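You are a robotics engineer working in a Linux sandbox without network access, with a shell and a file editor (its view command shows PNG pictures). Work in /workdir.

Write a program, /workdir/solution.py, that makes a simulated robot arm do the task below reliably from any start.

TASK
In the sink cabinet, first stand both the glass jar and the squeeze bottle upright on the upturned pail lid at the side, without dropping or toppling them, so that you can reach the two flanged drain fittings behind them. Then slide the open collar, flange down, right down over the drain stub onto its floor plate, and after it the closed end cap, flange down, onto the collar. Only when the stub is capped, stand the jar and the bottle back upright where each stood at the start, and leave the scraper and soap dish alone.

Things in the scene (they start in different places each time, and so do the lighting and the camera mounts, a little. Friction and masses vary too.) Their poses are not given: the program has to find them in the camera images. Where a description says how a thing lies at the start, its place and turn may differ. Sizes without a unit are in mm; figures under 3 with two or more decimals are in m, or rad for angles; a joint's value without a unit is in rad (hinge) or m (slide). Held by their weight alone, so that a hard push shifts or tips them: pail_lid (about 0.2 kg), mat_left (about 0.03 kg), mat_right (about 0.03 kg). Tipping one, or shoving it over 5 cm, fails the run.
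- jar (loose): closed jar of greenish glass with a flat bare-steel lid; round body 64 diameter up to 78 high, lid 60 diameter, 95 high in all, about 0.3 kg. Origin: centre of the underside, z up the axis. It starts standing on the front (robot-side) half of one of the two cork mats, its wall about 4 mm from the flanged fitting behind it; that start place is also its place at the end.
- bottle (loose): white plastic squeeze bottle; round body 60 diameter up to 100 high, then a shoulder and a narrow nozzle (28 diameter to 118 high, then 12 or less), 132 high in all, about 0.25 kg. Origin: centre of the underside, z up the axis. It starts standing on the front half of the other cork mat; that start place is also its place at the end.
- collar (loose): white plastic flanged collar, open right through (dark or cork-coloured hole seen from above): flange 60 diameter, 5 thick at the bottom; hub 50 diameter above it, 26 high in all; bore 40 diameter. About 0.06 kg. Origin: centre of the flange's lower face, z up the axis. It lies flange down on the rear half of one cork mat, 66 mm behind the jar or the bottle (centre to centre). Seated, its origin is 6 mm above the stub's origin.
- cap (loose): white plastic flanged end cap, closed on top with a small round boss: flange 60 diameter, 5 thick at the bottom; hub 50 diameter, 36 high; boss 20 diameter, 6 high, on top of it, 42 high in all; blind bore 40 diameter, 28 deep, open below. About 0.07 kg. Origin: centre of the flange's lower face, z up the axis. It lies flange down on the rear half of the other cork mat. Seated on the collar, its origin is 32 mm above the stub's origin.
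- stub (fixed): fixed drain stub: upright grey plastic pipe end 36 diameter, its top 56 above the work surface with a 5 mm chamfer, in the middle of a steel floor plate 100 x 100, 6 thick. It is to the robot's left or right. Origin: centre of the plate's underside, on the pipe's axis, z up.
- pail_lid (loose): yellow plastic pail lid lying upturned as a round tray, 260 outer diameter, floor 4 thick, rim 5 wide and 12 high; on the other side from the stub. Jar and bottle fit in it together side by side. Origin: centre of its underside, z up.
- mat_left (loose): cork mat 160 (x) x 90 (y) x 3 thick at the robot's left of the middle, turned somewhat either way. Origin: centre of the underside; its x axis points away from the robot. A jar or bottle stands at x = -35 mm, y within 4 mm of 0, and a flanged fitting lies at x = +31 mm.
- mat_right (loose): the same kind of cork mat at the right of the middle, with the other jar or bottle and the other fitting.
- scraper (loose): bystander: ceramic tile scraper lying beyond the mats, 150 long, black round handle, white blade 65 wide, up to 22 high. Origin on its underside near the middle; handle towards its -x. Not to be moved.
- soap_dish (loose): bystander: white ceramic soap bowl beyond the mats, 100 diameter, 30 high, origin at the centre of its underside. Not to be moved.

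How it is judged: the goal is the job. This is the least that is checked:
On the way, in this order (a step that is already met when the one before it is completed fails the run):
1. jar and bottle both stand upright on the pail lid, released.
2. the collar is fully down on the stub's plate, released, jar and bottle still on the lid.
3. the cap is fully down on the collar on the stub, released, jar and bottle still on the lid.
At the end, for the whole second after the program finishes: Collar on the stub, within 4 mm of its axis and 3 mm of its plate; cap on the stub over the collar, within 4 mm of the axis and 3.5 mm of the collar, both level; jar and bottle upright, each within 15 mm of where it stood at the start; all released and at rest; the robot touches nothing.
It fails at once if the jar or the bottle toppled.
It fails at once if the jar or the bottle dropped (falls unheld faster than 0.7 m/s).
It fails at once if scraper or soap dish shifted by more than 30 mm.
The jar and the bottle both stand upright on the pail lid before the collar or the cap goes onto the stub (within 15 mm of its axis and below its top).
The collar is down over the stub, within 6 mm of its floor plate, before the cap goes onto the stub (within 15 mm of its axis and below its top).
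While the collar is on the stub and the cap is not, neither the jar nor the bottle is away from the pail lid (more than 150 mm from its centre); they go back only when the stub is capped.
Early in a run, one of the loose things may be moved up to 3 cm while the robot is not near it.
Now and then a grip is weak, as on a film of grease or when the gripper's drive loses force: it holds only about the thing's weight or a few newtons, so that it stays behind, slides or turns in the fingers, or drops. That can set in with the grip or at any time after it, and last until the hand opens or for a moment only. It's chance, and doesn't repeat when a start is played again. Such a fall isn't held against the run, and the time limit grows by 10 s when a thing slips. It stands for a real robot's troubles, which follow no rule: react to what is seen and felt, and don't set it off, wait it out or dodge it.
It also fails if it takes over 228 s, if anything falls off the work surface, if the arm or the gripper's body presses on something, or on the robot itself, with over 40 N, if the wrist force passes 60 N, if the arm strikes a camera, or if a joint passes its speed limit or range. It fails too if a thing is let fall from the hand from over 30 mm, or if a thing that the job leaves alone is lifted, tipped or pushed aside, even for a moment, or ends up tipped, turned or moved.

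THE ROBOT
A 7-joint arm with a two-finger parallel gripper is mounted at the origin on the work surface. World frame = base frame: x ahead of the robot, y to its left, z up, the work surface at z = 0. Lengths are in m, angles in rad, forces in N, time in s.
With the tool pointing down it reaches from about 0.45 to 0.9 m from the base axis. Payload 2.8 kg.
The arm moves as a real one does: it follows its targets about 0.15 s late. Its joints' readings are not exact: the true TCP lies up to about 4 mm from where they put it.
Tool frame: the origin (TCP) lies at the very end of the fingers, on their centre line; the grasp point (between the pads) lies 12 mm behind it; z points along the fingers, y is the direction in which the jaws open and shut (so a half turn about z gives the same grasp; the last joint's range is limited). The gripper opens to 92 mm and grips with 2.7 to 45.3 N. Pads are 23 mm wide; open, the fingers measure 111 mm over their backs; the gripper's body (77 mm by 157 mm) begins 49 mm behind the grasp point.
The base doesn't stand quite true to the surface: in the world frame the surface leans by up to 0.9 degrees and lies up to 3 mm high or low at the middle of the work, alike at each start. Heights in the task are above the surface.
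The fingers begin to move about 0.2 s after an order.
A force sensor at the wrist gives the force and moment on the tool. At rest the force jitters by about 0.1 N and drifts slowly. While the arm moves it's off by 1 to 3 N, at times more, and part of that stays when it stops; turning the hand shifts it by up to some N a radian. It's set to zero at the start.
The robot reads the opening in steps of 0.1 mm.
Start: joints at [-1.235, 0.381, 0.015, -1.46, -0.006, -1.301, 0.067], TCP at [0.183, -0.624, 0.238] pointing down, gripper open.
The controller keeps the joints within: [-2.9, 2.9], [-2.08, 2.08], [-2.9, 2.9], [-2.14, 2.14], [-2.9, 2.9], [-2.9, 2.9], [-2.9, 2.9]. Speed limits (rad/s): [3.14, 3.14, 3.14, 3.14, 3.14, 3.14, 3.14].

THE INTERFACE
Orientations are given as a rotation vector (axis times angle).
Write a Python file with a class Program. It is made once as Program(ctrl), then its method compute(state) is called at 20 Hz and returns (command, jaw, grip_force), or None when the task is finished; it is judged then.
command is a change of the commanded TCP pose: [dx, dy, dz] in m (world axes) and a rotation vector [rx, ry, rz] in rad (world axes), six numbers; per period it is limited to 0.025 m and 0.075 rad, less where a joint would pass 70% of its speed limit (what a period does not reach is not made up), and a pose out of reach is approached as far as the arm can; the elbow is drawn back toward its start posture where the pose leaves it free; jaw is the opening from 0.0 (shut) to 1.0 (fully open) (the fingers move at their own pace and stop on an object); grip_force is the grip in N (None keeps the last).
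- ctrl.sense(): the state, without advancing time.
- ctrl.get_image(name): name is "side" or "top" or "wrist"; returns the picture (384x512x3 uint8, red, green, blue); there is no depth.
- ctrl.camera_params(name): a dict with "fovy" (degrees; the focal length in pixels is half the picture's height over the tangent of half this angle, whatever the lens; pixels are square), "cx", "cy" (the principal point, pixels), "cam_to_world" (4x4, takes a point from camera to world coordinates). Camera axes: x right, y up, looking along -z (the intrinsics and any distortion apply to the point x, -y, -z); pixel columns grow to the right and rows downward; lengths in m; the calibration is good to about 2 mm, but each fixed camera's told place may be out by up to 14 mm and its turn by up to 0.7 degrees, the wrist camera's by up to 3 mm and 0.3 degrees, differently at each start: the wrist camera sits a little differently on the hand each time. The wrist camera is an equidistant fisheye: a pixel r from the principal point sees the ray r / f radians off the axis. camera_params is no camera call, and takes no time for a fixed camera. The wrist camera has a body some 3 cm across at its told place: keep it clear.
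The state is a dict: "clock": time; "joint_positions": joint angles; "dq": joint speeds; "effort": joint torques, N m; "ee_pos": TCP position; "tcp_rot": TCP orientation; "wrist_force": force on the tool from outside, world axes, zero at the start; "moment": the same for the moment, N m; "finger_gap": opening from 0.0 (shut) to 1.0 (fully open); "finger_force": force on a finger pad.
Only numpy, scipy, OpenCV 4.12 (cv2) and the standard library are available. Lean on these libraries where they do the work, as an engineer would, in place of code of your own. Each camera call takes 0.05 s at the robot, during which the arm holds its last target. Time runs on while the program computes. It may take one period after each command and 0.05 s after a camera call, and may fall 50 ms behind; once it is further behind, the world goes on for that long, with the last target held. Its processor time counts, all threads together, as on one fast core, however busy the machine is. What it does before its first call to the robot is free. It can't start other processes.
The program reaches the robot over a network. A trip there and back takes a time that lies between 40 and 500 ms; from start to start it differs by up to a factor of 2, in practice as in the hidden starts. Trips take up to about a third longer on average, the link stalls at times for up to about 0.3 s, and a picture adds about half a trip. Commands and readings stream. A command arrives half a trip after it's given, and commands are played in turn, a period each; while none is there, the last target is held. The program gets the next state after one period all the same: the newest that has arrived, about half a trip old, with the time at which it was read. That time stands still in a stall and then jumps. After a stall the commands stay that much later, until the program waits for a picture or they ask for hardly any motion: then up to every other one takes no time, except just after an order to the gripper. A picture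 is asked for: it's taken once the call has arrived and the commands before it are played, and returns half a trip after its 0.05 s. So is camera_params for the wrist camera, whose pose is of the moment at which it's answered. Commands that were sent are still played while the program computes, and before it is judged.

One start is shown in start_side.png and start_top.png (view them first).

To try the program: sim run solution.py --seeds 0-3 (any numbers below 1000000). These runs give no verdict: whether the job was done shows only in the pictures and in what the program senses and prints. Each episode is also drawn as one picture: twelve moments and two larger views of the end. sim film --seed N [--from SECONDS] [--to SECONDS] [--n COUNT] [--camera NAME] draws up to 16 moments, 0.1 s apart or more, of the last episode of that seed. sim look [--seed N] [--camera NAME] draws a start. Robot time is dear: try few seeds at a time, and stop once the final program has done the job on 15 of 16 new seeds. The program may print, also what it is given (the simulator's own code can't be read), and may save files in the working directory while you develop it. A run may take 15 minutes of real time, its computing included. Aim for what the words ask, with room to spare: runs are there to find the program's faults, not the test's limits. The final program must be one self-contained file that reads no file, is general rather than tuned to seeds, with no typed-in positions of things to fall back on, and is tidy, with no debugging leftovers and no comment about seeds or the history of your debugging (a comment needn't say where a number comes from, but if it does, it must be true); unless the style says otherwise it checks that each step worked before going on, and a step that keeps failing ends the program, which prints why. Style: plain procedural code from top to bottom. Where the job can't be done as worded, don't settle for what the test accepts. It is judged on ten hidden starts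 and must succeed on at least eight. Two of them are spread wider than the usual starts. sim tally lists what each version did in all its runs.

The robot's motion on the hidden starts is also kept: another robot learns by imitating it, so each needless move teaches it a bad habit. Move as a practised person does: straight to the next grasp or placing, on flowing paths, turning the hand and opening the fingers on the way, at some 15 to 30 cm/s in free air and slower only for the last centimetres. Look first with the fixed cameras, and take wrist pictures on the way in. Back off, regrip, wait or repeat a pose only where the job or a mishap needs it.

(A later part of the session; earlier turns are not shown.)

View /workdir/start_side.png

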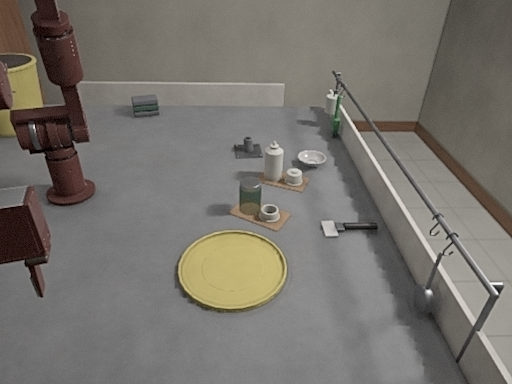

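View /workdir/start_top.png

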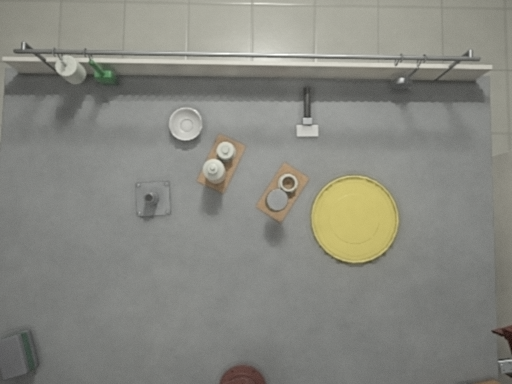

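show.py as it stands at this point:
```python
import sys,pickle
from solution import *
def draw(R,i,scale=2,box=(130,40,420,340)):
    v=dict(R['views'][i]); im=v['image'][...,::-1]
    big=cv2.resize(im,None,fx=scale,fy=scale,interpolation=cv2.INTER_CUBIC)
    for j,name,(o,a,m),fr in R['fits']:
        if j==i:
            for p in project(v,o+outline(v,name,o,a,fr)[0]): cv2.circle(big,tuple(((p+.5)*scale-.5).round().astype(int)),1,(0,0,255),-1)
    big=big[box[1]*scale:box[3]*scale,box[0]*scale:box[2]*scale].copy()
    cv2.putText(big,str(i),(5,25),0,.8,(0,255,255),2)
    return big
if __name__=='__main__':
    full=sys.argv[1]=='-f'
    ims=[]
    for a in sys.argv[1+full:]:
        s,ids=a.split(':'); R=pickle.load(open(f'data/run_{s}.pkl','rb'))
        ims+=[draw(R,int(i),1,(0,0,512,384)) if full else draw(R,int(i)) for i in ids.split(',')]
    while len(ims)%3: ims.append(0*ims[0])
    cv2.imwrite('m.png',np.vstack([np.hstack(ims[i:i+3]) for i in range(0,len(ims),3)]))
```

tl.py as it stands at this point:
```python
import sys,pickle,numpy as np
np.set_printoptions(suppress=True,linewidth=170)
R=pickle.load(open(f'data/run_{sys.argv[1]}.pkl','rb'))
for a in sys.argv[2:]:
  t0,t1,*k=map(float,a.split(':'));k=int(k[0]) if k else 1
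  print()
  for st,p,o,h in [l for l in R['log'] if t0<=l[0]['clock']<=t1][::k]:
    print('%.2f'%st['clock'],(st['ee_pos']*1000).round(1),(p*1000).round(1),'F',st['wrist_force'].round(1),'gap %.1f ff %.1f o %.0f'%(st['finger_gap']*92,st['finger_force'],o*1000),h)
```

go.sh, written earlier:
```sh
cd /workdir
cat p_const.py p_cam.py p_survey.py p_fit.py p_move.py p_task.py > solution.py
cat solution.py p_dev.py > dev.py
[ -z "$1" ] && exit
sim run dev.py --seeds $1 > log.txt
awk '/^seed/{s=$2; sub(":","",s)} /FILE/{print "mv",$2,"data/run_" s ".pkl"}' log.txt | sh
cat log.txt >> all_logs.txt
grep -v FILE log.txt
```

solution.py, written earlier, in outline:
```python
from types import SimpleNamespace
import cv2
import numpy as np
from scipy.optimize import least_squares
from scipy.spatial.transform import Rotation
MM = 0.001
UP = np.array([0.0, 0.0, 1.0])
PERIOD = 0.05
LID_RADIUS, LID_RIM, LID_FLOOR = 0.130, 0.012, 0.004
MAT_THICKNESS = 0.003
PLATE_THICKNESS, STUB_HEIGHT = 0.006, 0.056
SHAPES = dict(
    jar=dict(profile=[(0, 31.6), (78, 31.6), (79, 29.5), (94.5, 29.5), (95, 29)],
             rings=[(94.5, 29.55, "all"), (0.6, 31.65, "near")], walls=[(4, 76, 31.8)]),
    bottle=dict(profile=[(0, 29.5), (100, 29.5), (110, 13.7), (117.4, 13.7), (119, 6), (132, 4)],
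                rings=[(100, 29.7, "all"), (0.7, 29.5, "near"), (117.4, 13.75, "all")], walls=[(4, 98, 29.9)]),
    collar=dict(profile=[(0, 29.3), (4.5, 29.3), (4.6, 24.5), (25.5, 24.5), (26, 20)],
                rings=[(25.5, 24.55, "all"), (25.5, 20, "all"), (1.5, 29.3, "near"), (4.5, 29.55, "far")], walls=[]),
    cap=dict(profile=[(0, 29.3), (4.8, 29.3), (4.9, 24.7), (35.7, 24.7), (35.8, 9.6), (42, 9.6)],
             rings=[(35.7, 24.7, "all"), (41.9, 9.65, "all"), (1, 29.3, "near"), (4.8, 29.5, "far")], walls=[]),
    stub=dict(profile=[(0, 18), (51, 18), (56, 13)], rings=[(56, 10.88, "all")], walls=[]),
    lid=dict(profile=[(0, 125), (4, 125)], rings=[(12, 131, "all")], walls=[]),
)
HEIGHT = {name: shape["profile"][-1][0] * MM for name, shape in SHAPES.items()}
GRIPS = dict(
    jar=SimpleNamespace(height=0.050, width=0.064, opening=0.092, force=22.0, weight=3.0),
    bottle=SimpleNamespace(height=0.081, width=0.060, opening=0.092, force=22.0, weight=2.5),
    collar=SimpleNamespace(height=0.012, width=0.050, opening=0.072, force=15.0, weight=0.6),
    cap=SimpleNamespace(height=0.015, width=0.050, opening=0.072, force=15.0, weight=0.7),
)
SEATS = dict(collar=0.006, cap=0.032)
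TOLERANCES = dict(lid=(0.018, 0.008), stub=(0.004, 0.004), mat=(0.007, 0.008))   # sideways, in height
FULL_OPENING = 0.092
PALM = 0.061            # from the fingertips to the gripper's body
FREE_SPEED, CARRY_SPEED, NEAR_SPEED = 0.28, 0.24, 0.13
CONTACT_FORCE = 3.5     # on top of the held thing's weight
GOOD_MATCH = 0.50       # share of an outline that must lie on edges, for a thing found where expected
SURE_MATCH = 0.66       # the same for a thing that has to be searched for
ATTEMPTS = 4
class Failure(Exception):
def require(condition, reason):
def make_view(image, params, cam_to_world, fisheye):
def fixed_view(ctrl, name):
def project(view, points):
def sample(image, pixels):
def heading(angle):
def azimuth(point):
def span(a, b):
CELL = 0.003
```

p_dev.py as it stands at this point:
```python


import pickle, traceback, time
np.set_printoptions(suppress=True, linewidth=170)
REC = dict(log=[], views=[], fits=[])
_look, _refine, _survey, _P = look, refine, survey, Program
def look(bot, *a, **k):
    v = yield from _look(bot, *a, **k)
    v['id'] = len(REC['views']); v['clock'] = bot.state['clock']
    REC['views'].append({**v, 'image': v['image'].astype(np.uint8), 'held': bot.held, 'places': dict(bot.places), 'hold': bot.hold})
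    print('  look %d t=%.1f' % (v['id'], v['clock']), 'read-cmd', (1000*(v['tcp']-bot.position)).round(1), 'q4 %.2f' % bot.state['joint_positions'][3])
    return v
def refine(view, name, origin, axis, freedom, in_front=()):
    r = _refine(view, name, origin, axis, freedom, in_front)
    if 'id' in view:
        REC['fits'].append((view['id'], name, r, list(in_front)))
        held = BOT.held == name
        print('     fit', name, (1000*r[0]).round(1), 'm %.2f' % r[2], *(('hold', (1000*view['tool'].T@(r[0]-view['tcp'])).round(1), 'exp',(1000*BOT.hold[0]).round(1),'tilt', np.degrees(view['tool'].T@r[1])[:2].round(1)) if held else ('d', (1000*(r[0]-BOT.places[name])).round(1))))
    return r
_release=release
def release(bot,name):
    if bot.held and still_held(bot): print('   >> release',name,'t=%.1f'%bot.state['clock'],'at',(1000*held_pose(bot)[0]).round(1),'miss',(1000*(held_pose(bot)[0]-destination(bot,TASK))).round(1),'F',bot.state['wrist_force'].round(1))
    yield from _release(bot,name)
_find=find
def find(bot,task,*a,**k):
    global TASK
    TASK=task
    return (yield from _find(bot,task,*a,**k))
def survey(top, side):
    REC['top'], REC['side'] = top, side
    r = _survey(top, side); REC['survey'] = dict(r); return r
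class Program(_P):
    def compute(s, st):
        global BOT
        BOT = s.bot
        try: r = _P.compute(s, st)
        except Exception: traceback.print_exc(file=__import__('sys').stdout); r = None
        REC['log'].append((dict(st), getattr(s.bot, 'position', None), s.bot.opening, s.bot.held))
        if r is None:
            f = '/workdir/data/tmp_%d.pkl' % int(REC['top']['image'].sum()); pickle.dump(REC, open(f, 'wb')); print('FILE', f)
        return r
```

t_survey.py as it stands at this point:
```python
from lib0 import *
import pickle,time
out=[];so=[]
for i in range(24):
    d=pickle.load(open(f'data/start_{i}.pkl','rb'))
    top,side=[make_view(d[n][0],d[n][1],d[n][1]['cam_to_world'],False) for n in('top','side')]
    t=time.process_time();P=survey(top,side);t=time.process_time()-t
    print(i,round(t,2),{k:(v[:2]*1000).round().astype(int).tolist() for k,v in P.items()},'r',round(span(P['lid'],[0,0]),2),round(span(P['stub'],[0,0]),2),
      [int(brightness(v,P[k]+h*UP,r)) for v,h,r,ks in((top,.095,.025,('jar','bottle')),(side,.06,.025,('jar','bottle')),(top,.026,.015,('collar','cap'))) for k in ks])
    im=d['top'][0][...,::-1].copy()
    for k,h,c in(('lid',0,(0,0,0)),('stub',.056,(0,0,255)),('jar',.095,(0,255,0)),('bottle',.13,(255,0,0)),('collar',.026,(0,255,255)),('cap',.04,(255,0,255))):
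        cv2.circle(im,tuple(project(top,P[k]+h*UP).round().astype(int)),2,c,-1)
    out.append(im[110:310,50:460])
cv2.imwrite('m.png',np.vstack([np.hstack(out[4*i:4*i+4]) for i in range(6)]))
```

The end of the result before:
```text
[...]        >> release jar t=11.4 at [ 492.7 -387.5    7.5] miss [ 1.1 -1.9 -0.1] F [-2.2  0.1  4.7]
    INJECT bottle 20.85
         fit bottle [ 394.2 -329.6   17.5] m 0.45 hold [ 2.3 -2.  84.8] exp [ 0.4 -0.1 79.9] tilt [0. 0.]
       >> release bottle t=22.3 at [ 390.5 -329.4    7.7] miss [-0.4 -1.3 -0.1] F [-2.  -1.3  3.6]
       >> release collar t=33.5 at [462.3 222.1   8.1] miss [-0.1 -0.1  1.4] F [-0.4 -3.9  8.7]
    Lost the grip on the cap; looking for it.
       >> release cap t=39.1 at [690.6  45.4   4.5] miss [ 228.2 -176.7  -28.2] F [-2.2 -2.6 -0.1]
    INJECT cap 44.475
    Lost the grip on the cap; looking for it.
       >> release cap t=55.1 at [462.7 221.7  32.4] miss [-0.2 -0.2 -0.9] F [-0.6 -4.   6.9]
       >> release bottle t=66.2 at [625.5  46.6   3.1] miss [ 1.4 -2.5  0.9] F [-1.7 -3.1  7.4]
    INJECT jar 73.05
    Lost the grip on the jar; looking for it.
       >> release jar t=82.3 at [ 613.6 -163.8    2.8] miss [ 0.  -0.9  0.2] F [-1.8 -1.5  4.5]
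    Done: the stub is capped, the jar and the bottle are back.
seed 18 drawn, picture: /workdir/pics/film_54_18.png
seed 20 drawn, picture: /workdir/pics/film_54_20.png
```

```bash
cd /workdir; python3 show.py -f 18:3,4,5 20:4,11,12;  python3 tl.py 20 20.9:22.6
```

View /workdir/m.png

```text

20.90 [ 402.5 -311.5  133.6] [ 391.2 -326.8  108. ] F [-1.7 -0.7 -1.2] gap 59.7 ff 22.0 o 0 bottle
20.93 [ 402.5 -311.6  133.6] [ 390.7 -327.5  103.7] F [-1.4 -0.7 -1.4] gap 59.7 ff 22.0 o 0 bottle
20.98 [ 402.4 -312.2  133.5] [ 390.5 -327.8   99.7] F [-1.3 -1.  -1. ] gap 59.7 ff 22.0 o 0 bottle
21.06 [ 402.  -313.6  132.9] [ 390.5 -327.8   96.3] F [-1.4 -0.7 -0.7] gap 59.7 ff 22.0 o 0 bottle
21.07 [ 401.8 -314.   132.5] [ 390.5 -327.8   93.8] F [-1.3 -0.5 -0.1] gap 59.7 ff 22.0 o 0 bottle
21.10 [ 401.4 -314.6  131.6] [ 390.5 -327.8   92.1] F [-0.7 -0.9 -0.1] gap 59.7 ff 22.0 o 0 bottle
21.15 [ 400.5 -316.   128.8] [ 390.5 -327.8   90.9] F [-0.7 -0.  -0.3] gap 59.7 ff 22.0 o 0 bottle
21.23 [ 397.2 -320.4  122.3] [ 390.5 -327.8   90.1] F [-1.5 -0.8 -2.5] gap 59.7 ff 22.0 o 0 bottle
21.29 [ 394.5 -323.9  117. ] [ 390.5 -327.8   89.4] F [-1.2 -0.6 -1. ] gap 59.7 ff 22.0 o 0 bottle
21.36 [ 391.5 -327.5  110.9] [ 390.5 -327.8   88.8] F [-3.1 -1.4  0.6] gap 60.6 ff 0.0 o 0 bottle
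21.41 [ 391.  -328.3  106.7] [ 390.5 -327.8   88.1] F [-2.  -0.8  0.7] gap 61.6 ff 0.0 o 0 bottle
21.46 [ 390.5 -329.1  102.8] [ 390.5 -327.8   87.5] F [-1.6 -0.2  0. ] gap 60.0 ff 0.7 o 0 bottle
21.51 [ 390.6 -329.3  102.4] [ 390.5 -327.8  101.5] F [-4.6  4.5 25.4] gap 59.1 ff 22.1 o 0 bottle
21.53 [ 390.8 -329.5  102.3] [ 390.5 -327.8  102.4] F [-5.7  5.6 29.7] gap 59.1 ff 22.1 o 0 bottle
21.58 [ 391.9 -330.6  102.5] [ 390.5 -327.8  102.4] F [-6.2  6.7 32.9] gap 59.1 ff 22.1 o 0 bottle
21.66 [ 393.7 -332.   102.9] [ 390.5 -327.8  102.4] F [-6.8  6.  32.1] gap 59.1 ff 22.1 o 0 bottle
21.70 [ 394.2 -332.4  103. ] [ 390.5 -327.8  102.4] F [-6.8  6.5 34.8] gap 59.1 ff 22.1 o 0 bottle
21.75 [ 394.8 -332.7  103. ] [ 390.5 -327.8  102.4] F [-6.8  6.8 39.3] gap 59.1 ff 22.1 o 0 bottle
21.81 [ 395.3 -333.4  102.9] [ 390.5 -327.8  102.4] F [-6.5  6.6 39.9] gap 59.1 ff 22.1 o 92 None
22.32 [ 391.1 -329.5  102.3] [ 390.5 -327.8  102.4] F [-1.5 -1.9  2.8] gap 59.1 ff 22.0 o 92 None
22.37 [ 391.1 -329.4  102.3] [ 390.5 -327.8  102.4] F [-1.3 -1.9  2.5] gap 59.1 ff 22.0 o 92 None
22.39 [ 391.1 -329.2  102.3] [ 390.5 -327.8  102.4] F [-1.3 -1.7  2.6] gap 59.1 ff 22.0 o 92 None
22.44 [ 391.1 -329.   102.3] [ 390.5 -327.8  102.4] F [-1.2 -1.7  2.3] gap 59.1 ff 22.0 o 92 None
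22.48 [ 391.1 -328.8  102.3] [ 390.5 -327.8  102.4] F [-0.8 -1.5  2.2] gap 59.1 ff 22.0 o 92 None
22.53 [ 391.  -328.6  102.3] [ 390.5 -327.8  102.4] F [-1.  -1.3  2.3] gap 59.1 ff 22.0 o 92 None
```

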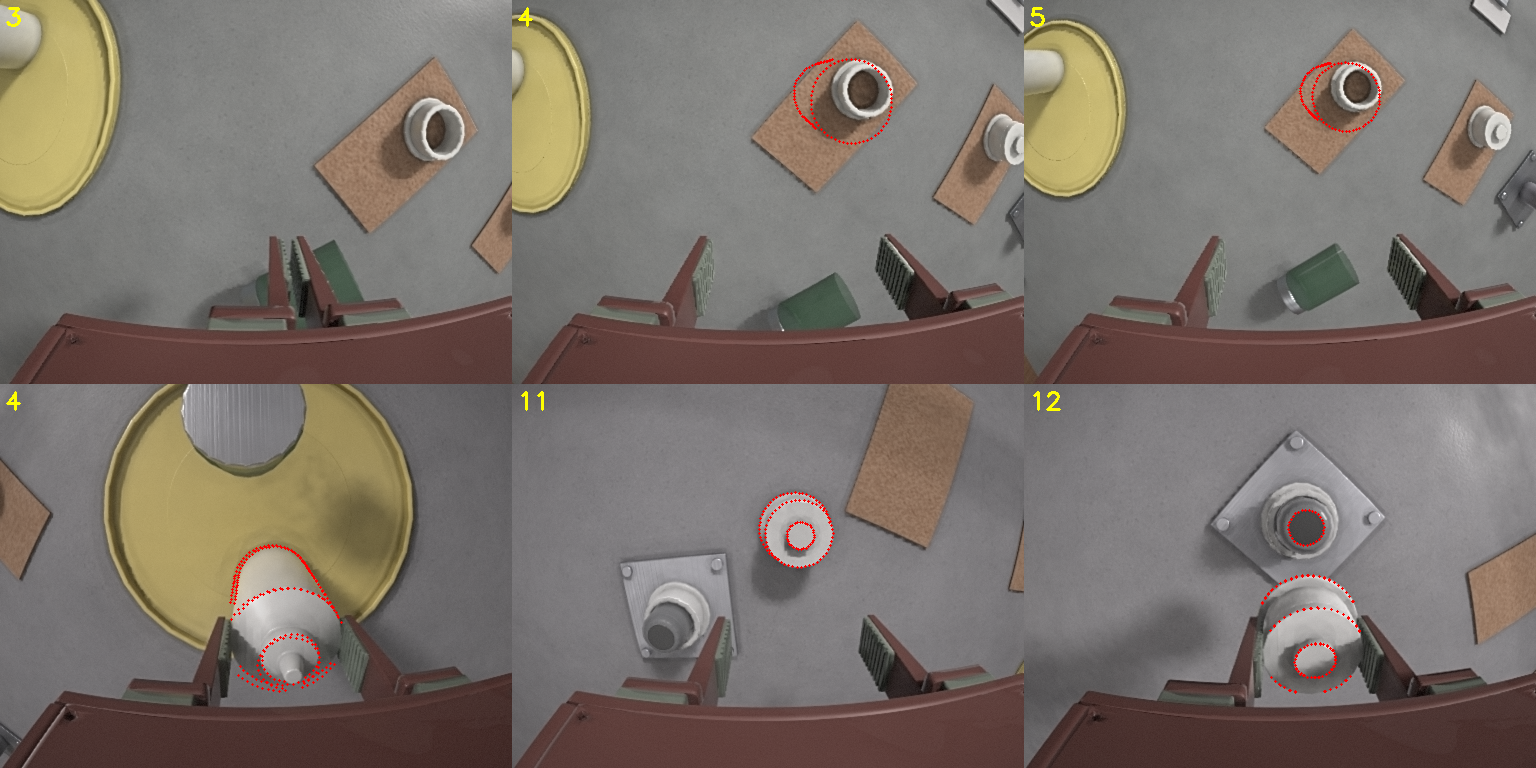

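```bash
cd /workdir; sed -i 's/force=22.0/force=18.0/' p_const.py; sh go.sh; cat > probe.py <<'E'
import numpy as np, pickle, os
class Program:
    def __init__(s, ctrl):
        d={}
        for n in ['top','side']:
            d[n]=(ctrl.get_image(n),ctrl.camera_params(n))
        f='/workdir/data/tmp_%d.pkl'%int(d['top'][0].astype(int).sum())
        pickle.dump(d,open(f,'wb')); print('FILE',f)
    def compute(s,st):
        return None
E
sim run probe.py --seeds 24-71 > log.txt; awk '/^seed/{s=$2; sub(":","",s)} /FILE/{print "mv",$2,"data/start_" s ".pkl"}' log.txt | sh
cat > t_survey.py <<'E'
import solution as S
from solution import *
import pickle,time
out=[];pk=S.peak;sc=[]
def peak(score):
    c,p=pk(score); sc.append((score[c],score[plan_distance(p)>.08].max())); return c,p
S.peak=peak
for i in range(0,72):
    d=pickle.load(open(f'data/start_{i}.pkl','rb'));sc.clear()
    top,side=[make_view(d[n][0],d[n][1],d[n][1]['cam_to_world'],False) for n in('top','side')]
    P=survey(top,side)
    b=[int(brightness(v,P[ks[1]]+h*UP,r)-brightness(v,P[ks[0]]+h*UP,r)) for v,h,r,ks in((top,.095,.025,('jar','bottle')),(side,.06,.025,('jar','bottle')),(top,.026,.015,('collar','cap')))]
    print(i,'lid %.2f mats %.2f %.2f/%.2f stub %.4f/%.4f'%(sc[0][0],sc[1][0],*sc[2],*sc[3]),b,'r',[round(span(P[k],[0,0]),2) for k in P],'gap %.2f %.2f'%(span(P['jar'],P['bottle']),min(span(P['stub'],P[k]) for k in GRIPS)))
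    im=d['top'][0][...,::-1].copy()
    for k,h,c in(('lid',0,(0,0,0)),('stub',.056,(0,0,255)),('jar',.095,(0,255,0)),('bottle',.13,(255,0,0)),('collar',.026,(0,255,255)),('cap',.04,(255,0,255))):
        cv2.circle(im,tuple(project(top,P[k]+h*UP).round().astype(int)),2,c,-1)
    if i>=24: out.append(im[120:300,60:450])
cv2.imwrite('m.png',np.vstack([np.hstack(out[5*i:5*i+5]+[0*out[0]]*max(0,5*i+5-48)) for i in range(10)]))
E
python3 t_survey.py
```

View /workdir/m.png

```text
0 lid 0.93 mats 0.49 0.47/0.24 stub 0.0111/0.0054 [26, 82, 119] r [0.53, 0.58, 0.49, 0.44, 0.5, 0.55] gap 0.19 0.25
1 lid 0.94 mats 0.49 0.48/0.26 stub 0.0130/0.0043 [17, 109, 105] r [0.61, 0.59, 0.47, 0.45, 0.53, 0.51] gap 0.37 0.24
2 lid 0.91 mats 0.50 0.49/0.23 stub 0.0106/0.0054 [45, 65, 72] r [0.58, 0.65, 0.57, 0.48, 0.55, 0.63] gap 0.18 0.29
3 lid 0.91 mats 0.53 0.51/0.24 stub 0.0109/0.0051 [30, 43, 118] r [0.59, 0.66, 0.47, 0.51, 0.57, 0.54] gap 0.18 0.33
4 lid 0.97 mats 0.50 0.48/0.25 stub 0.0093/0.0045 [7, 31, 118] r [0.6, 0.51, 0.48, 0.44, 0.55, 0.5] gap 0.32 0.22
5 lid 0.95 mats 0.54 0.48/0.24 stub 0.0141/0.0062 [44, 110, 111] r [0.65, 0.64, 0.6, 0.6, 0.66, 0.66] gap 0.21 0.41
6 lid 0.92 mats 0.45 0.40/0.21 stub 0.0118/0.0040 [10, 29, 98] r [0.44, 0.52, 0.51, 0.47, 0.53, 0.57] gap 0.19 0.21
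7 lid 0.96 mats 0.50 0.44/0.23 stub 0.0087/0.0067 [42, 77, 120] r [0.64, 0.54, 0.55, 0.52, 0.58, 0.6] gap 0.20 0.23
8 lid 0.91 mats 0.59 0.47/0.27 stub 0.0123/0.0066 [24, 9, 105] r [0.62, 0.55, 0.55, 0.5, 0.57, 0.62] gap 0.21 0.28
9 lid 0.93 mats 0.51 0.47/0.24 stub 0.0130/0.0060 [23, 57, 114] r [0.52, 0.57, 0.62, 0.56, 0.62, 0.68] gap 0.18 0.41
10 lid 0.94 mats 0.52 0.46/0.23 stub 0.0108/0.0056 [38, 55, 90] r [0.58, 0.5, 0.46, 0.57, 0.62, 0.53] gap 0.21 0.19
11 lid 0.96 mats 0.48 0.43/0.22 stub 0.0105/0.0060 [4, 49, 116] r [0.61, 0.68, 0.44, 0.41, 0.5, 0.48] gap 0.39 0.23
12 lid 0.95 mats 0.56 0.48/0.27 stub 0.0090/0.0059 [33, 118, 108] r [0.62, 0.54, 0.55, 0.57, 0.63, 0.61] gap 0.21 0.38
13 lid 0.94 mats 0.50 0.44/0.25 stub 0.0092/0.0055 [22, 89, 93] r [0.61, 0.51, 0.6, 0.59, 0.65, 0.67] gap 0.21 0.30
14 lid 0.95 mats 0.50 0.46/0.24 stub 0.0094/0.0056 [28, 52, 109] r [0.56, 0.61, 0.62, 0.57, 0.63, 0.68] gap 0.19 0.41
15 lid 0.94 mats 0.43 0.41/0.19 stub 0.0130/0.0049 [3, 72, 94] r [0.69, 0.51, 0.57, 0.64, 0.7, 0.64] gap 0.22 0.19
16 lid 0.95 mats 0.52 0.41/0.24 stub 0.0103/0.0035 [41, 75, 106] r [0.56, 0.54, 0.45, 0.41, 0.48, 0.51] gap 0.21 0.31
17 lid 0.96 mats 0.51 0.46/0.23 stub 0.0104/0.0033 [49, 24, 90] r [0.59, 0.5, 0.45, 0.5, 0.51, 0.57] gap 0.20 0.22
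18 lid 0.95 mats 0.50 0.45/0.23 stub 0.0110/0.0054 [35, 104, 123] r [0.6, 0.55, 0.48, 0.48, 0.53, 0.55] gap 0.21 0.16
19 lid 0.95 mats 0.51 0.42/0.23 stub 0.0104/0.0058 [22, 24, 114] r [0.66, 0.53, 0.6, 0.63, 0.66, 0.69] gap 0.20 0.15
20 lid 0.90 mats 0.49 0.46/0.24 stub 0.0130/0.0047 [18, 53, 121] r [0.56, 0.5, 0.64, 0.62, 0.7, 0.69] gap 0.22 0.24
21 lid 0.92 mats 0.49 0.44/0.22 stub 0.0103/0.0053 [19, 52, 64] r [0.62, 0.64, 0.6, 0.59, 0.66, 0.66] gap 0.19 0.31
22 lid 0.94 mats 0.51 0.46/0.24 stub 0.0133/0.0061 [36, 41, 120] r [0.62, 0.57, 0.53, 0.49, 0.59, 0.56] gap 0.17 0.17
23 lid 0.95 mats 0.51 0.47/0.24 stub 0.0123/0.0034 [28, 61, 110] r [0.61, 0.56, 0.51, 0.53, 0.58, 0.59] gap 0.19 0.20
24 lid 0.94 mats 0.53 0.47/0.38 stub 0.0133/0.0060 [23, 2, 119] r [0.62, 0.51, 0.45, 0.63, 0.51, 0.69] gap 0.17 0.31
25 lid 0.96 mats 0.47 0.44/0.21 stub 0.0116/0.0028 [21, 47, 102] r [0.57, 0.56, 0.52, 0.54, 0.6, 0.58] gap 0.19 0.27
26 lid 0.96 mats 0.47 0.44/0.23 stub 0.0095/0.0057 [32, 41, 114] r [0.6, 0.64, 0.54, 0.6, 0.67, 0.6] gap 0.18 0.18
27 lid 0.95 mats 0.54 0.45/0.26 stub 0.0129/0.0061 [10, 57, 101] r [0.54, 0.53, 0.61, 0.59, 0.65, 0.67] gap 0.18 0.24
28 lid 0.94 mats 0.49 0.42/0.22 stub 0.0130/0.0061 [4, 13, 109] r [0.53, 0.61, 0.47, 0.43, 0.53, 0.5] gap 0.34 0.23
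29 lid 0.97 mats 0.53 0.46/0.24 stub 0.0097/0.0039 [23, 38, 115] r [0.55, 0.71, 0.48, 0.51, 0.54, 0.58] gap 0.28 0.19
30 lid 0.96 mats 0.49 0.43/0.21 stub 0.0130/0.0053 [7, 59, 116] r [0.54, 0.68, 0.6, 0.64, 0.67, 0.7] gap 0.27 0.27
31 lid 0.94 mats 0.51 0.49/0.24 stub 0.0122/0.0037 [22, 30, 110] r [0.56, 0.52, 0.54, 0.48, 0.54, 0.6] gap 0.19 0.20
32 lid 0.94 mats 0.53 0.45/0.24 stub 0.0098/0.0054 [15, 24, 105] r [0.59, 0.63, 0.55, 0.53, 0.59, 0.61] gap 0.19 0.20
33 lid 0.94 mats 0.49 0.39/0.20 stub 0.0125/0.0036 [37, 34, 102] r [0.57, 0.48, 0.43, 0.45, 0.5, 0.49] gap 0.21 0.15
34 lid 0.94 mats 0.41 0.41/0.23 stub 0.0106/0.0054 [29, 44, 94] r [0.51, 0.64, 0.52, 0.5, 0.57, 0.59] gap 0.21 0.27
35 lid 0.92 mats 0.53 0.42/0.24 stub 0.0112/0.0033 [24, 57, 90] r [0.56, 0.51, 0.58, 0.42, 0.65, 0.49] gap 0.22 0.27
36 lid 0.93 mats 0.52 0.43/0.25 stub 0.0099/0.0053 [42, 88, 104] r [0.59, 0.53, 0.51, 0.49, 0.58, 0.55] gap 0.20 0.16
37 lid 0.93 mats 0.54 0.47/0.25 stub 0.0105/0.0059 [56, 48, 115] r [0.49, 0.45, 0.55, 0.55, 0.61, 0.61] gap 0.19 0.18
38 lid 0.95 mats 0.52 0.41/0.25 stub 0.0094/0.0054 [18, 105, 111] r [0.47, 0.58, 0.45, 0.52, 0.52, 0.58] gap 0.18 0.22
39 lid 0.92 mats 0.57 0.47/0.24 stub 0.0138/0.0054 [19, 28, 102] r [0.49, 0.59, 0.48, 0.43, 0.54, 0.5] gap 0.18 0.23
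40 lid 0.96 mats 0.53 0.43/0.24 stub 0.0100/0.0055 [22, 20, 103] r [0.57, 0.57, 0.52, 0.59, 0.58, 0.65] gap 0.19 0.30
41 lid 0.95 mats 0.48 0.41/0.22 stub 0.0120/0.0054 [21, 28, 97] r [0.55, 0.55, 0.53, 0.53, 0.59, 0.59] gap 0.11 0.34
42 lid 0.93 mats 0.51 0.43/0.21 stub 0.0133/0.0055 [24, 94, 90] r [0.5, 0.6, 0.55, 0.5, 0.56, 0.62] gap 0.19 0.25
43 lid 0.91 mats 0.52 0.46/0.24 stub 0.0139/0.0041 [20, 36, 100] r [0.53, 0.48, 0.43, 0.43, 0.5, 0.5] gap 0.17 0.17
44 lid 0.96 mats 0.54 0.47/0.32 stub 0.0125/0.0052 [7, 29, 112] r [0.67, 0.66, 0.55, 0.56, 0.61, 0.62] gap 0.12 0.21
45 lid 0.95 mats 0.55 0.52/0.28 stub 0.0099/0.0065 [14, 72, 102] r [0.56, 0.56, 0.62, 0.61, 0.67, 0.69] gap 0.19 0.18
46 lid 0.94 mats 0.52 0.42/0.22 stub 0.0132/0.0043 [52, 34, 114] r [0.63, 0.56, 0.55, 0.58, 0.62, 0.65] gap 0.20 0.38
47 lid 0.93 mats 0.52 0.50/0.25 stub 0.0129/0.0056 [17, 33, 116] r [0.63, 0.61, 0.51, 0.61, 0.66, 0.58] gap 0.22 0.22
48 lid 0.93 mats 0.52 0.44/0.23 stub 0.0104/0.0059 [31, 66, 128] r [0.58, 0.65, 0.52, 0.5, 0.56, 0.58] gap 0.18 0.30
49 lid 0.93 mats 0.53 0.43/0.24 stub 0.0112/0.0061 [25, 43, 119] r [0.59, 0.69, 0.61, 0.64, 0.68, 0.71] gap 0.22 0.25
50 lid 0.95 mats 0.57 0.46/0.26 stub 0.0131/0.0036 [1, 39, 104] r [0.57, 0.56, 0.46, 0.52, 0.52, 0.59] gap 0.20 0.29
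51 lid 0.94 mats 0.51 0.48/0.24 stub 0.0122/0.0058 [29, 26, 107] r [0.53, 0.52, 0.54, 0.51, 0.6, 0.57] gap 0.21 0.21
52 lid 0.96 mats 0.51 0.46/0.24 stub 0.0120/0.0040 [16, 37, 109] r [0.51, 0.63, 0.55, 0.54, 0.61, 0.61] gap 0.18 0.30
53 lid 0.93 mats 0.54 0.48/0.22 stub 0.0118/0.0060 [20, 57, 98] r [0.6, 0.68, 0.42, 0.48, 0.54, 0.48] gap 0.19 0.31
54 lid 0.96 mats 0.50 0.40/0.22 stub 0.0083/0.0043 [36, 61, 93] r [0.68, 0.55, 0.49, 0.5, 0.56, 0.57] gap 0.15 0.15
55 lid 0.94 mats 0.56 0.45/0.24 stub 0.0137/0.0063 [5, 45, 105] r [0.52, 0.45, 0.43, 0.47, 0.49, 0.52] gap 0.23 0.22
56 lid 0.92 mats 0.53 0.44/0.24 stub 0.0131/0.0047 [24, 75, 125] r [0.57, 0.66, 0.56, 0.58, 0.63, 0.64] gap 0.18 0.32
57 lid 0.95 mats 0.53 0.45/0.25 stub 0.0122/0.0040 [14, 69, 105] r [0.62, 0.55, 0.51, 0.49, 0.57, 0.55] gap 0.31 0.27
58 lid 0.97 mats 0.35 0.35/0.18 stub 0.0106/0.0051 [13, 95, 100] r [0.57, 0.47, 0.63, 0.62, 0.68, 0.69] gap 0.22 0.23
59 lid 0.94 mats 0.50 0.47/0.25 stub 0.0115/0.0060 [32, 41, 108] r [0.53, 0.61, 0.55, 0.48, 0.54, 0.61] gap 0.23 0.25
60 lid 0.96 mats 0.47 0.36/0.21 stub 0.0105/0.0049 [26, 68, 110] r [0.51, 0.58, 0.44, 0.5, 0.56, 0.5] gap 0.18 0.23
61 lid 0.96 mats 0.57 0.47/0.25 stub 0.0105/0.0060 [8, 41, 122] r [0.56, 0.64, 0.56, 0.53, 0.62, 0.6] gap 0.19 0.33
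62 lid 0.96 mats 0.51 0.45/0.23 stub 0.0118/0.0044 [6, 21, 99] r [0.53, 0.57, 0.5, 0.53, 0.59, 0.57] gap 0.20 0.22
63 lid 0.89 mats 0.46 0.39/0.21 stub 0.0103/0.0037 [25, 56, 112] r [0.53, 0.52, 0.44, 0.54, 0.5, 0.6] gap 0.22 0.34
64 lid 0.94 mats 0.56 0.47/0.24 stub 0.0108/0.0056 [38, 113, 113] r [0.61, 0.58, 0.51, 0.56, 0.58, 0.62] gap 0.25 0.17
65 lid 0.92 mats 0.53 0.43/0.26 stub 0.0131/0.0046 [25, 25, 119] r [0.71, 0.47, 0.53, 0.64, 0.58, 0.7] gap 0.21 0.31
66 lid 0.92 mats 0.54 0.45/0.26 stub 0.0120/0.0035 [26, 53, 111] r [0.57, 0.58, 0.43, 0.48, 0.49, 0.54] gap 0.19 0.32
67 lid 0.93 mats 0.51 0.40/0.23 stub 0.0107/0.0055 [46, 18, 100] r [0.6, 0.46, 0.44, 0.44, 0.5, 0.51] gap 0.18 0.29
68 lid 0.93 mats 0.45 0.45/0.22 stub 0.0127/0.0052 [25, 63, 121] r [0.63, 0.62, 0.61, 0.59, 0.66, 0.67] gap 0.20 0.18
69 lid 0.94 mats 0.50 0.41/0.23 stub 0.0115/0.0042 [50, 89, 99] r [0.59, 0.55, 0.53, 0.5, 0.57, 0.6] gap 0.18 0.21
70 lid 0.91 mats 0.49 0.42/0.23 stub 0.0128/0.0034 [25, 46, 115] r [0.56, 0.57, 0.49, 0.48, 0.54, 0.56] gap 0.19 0.34
71 lid 0.93 mats 0.37 0.33/0.16 stub 0.0120/0.0028 [28, 37, 79] r [0.57, 0.63, 0.49, 0.52, 0.56, 0.58] gap 0.20 0.19
```

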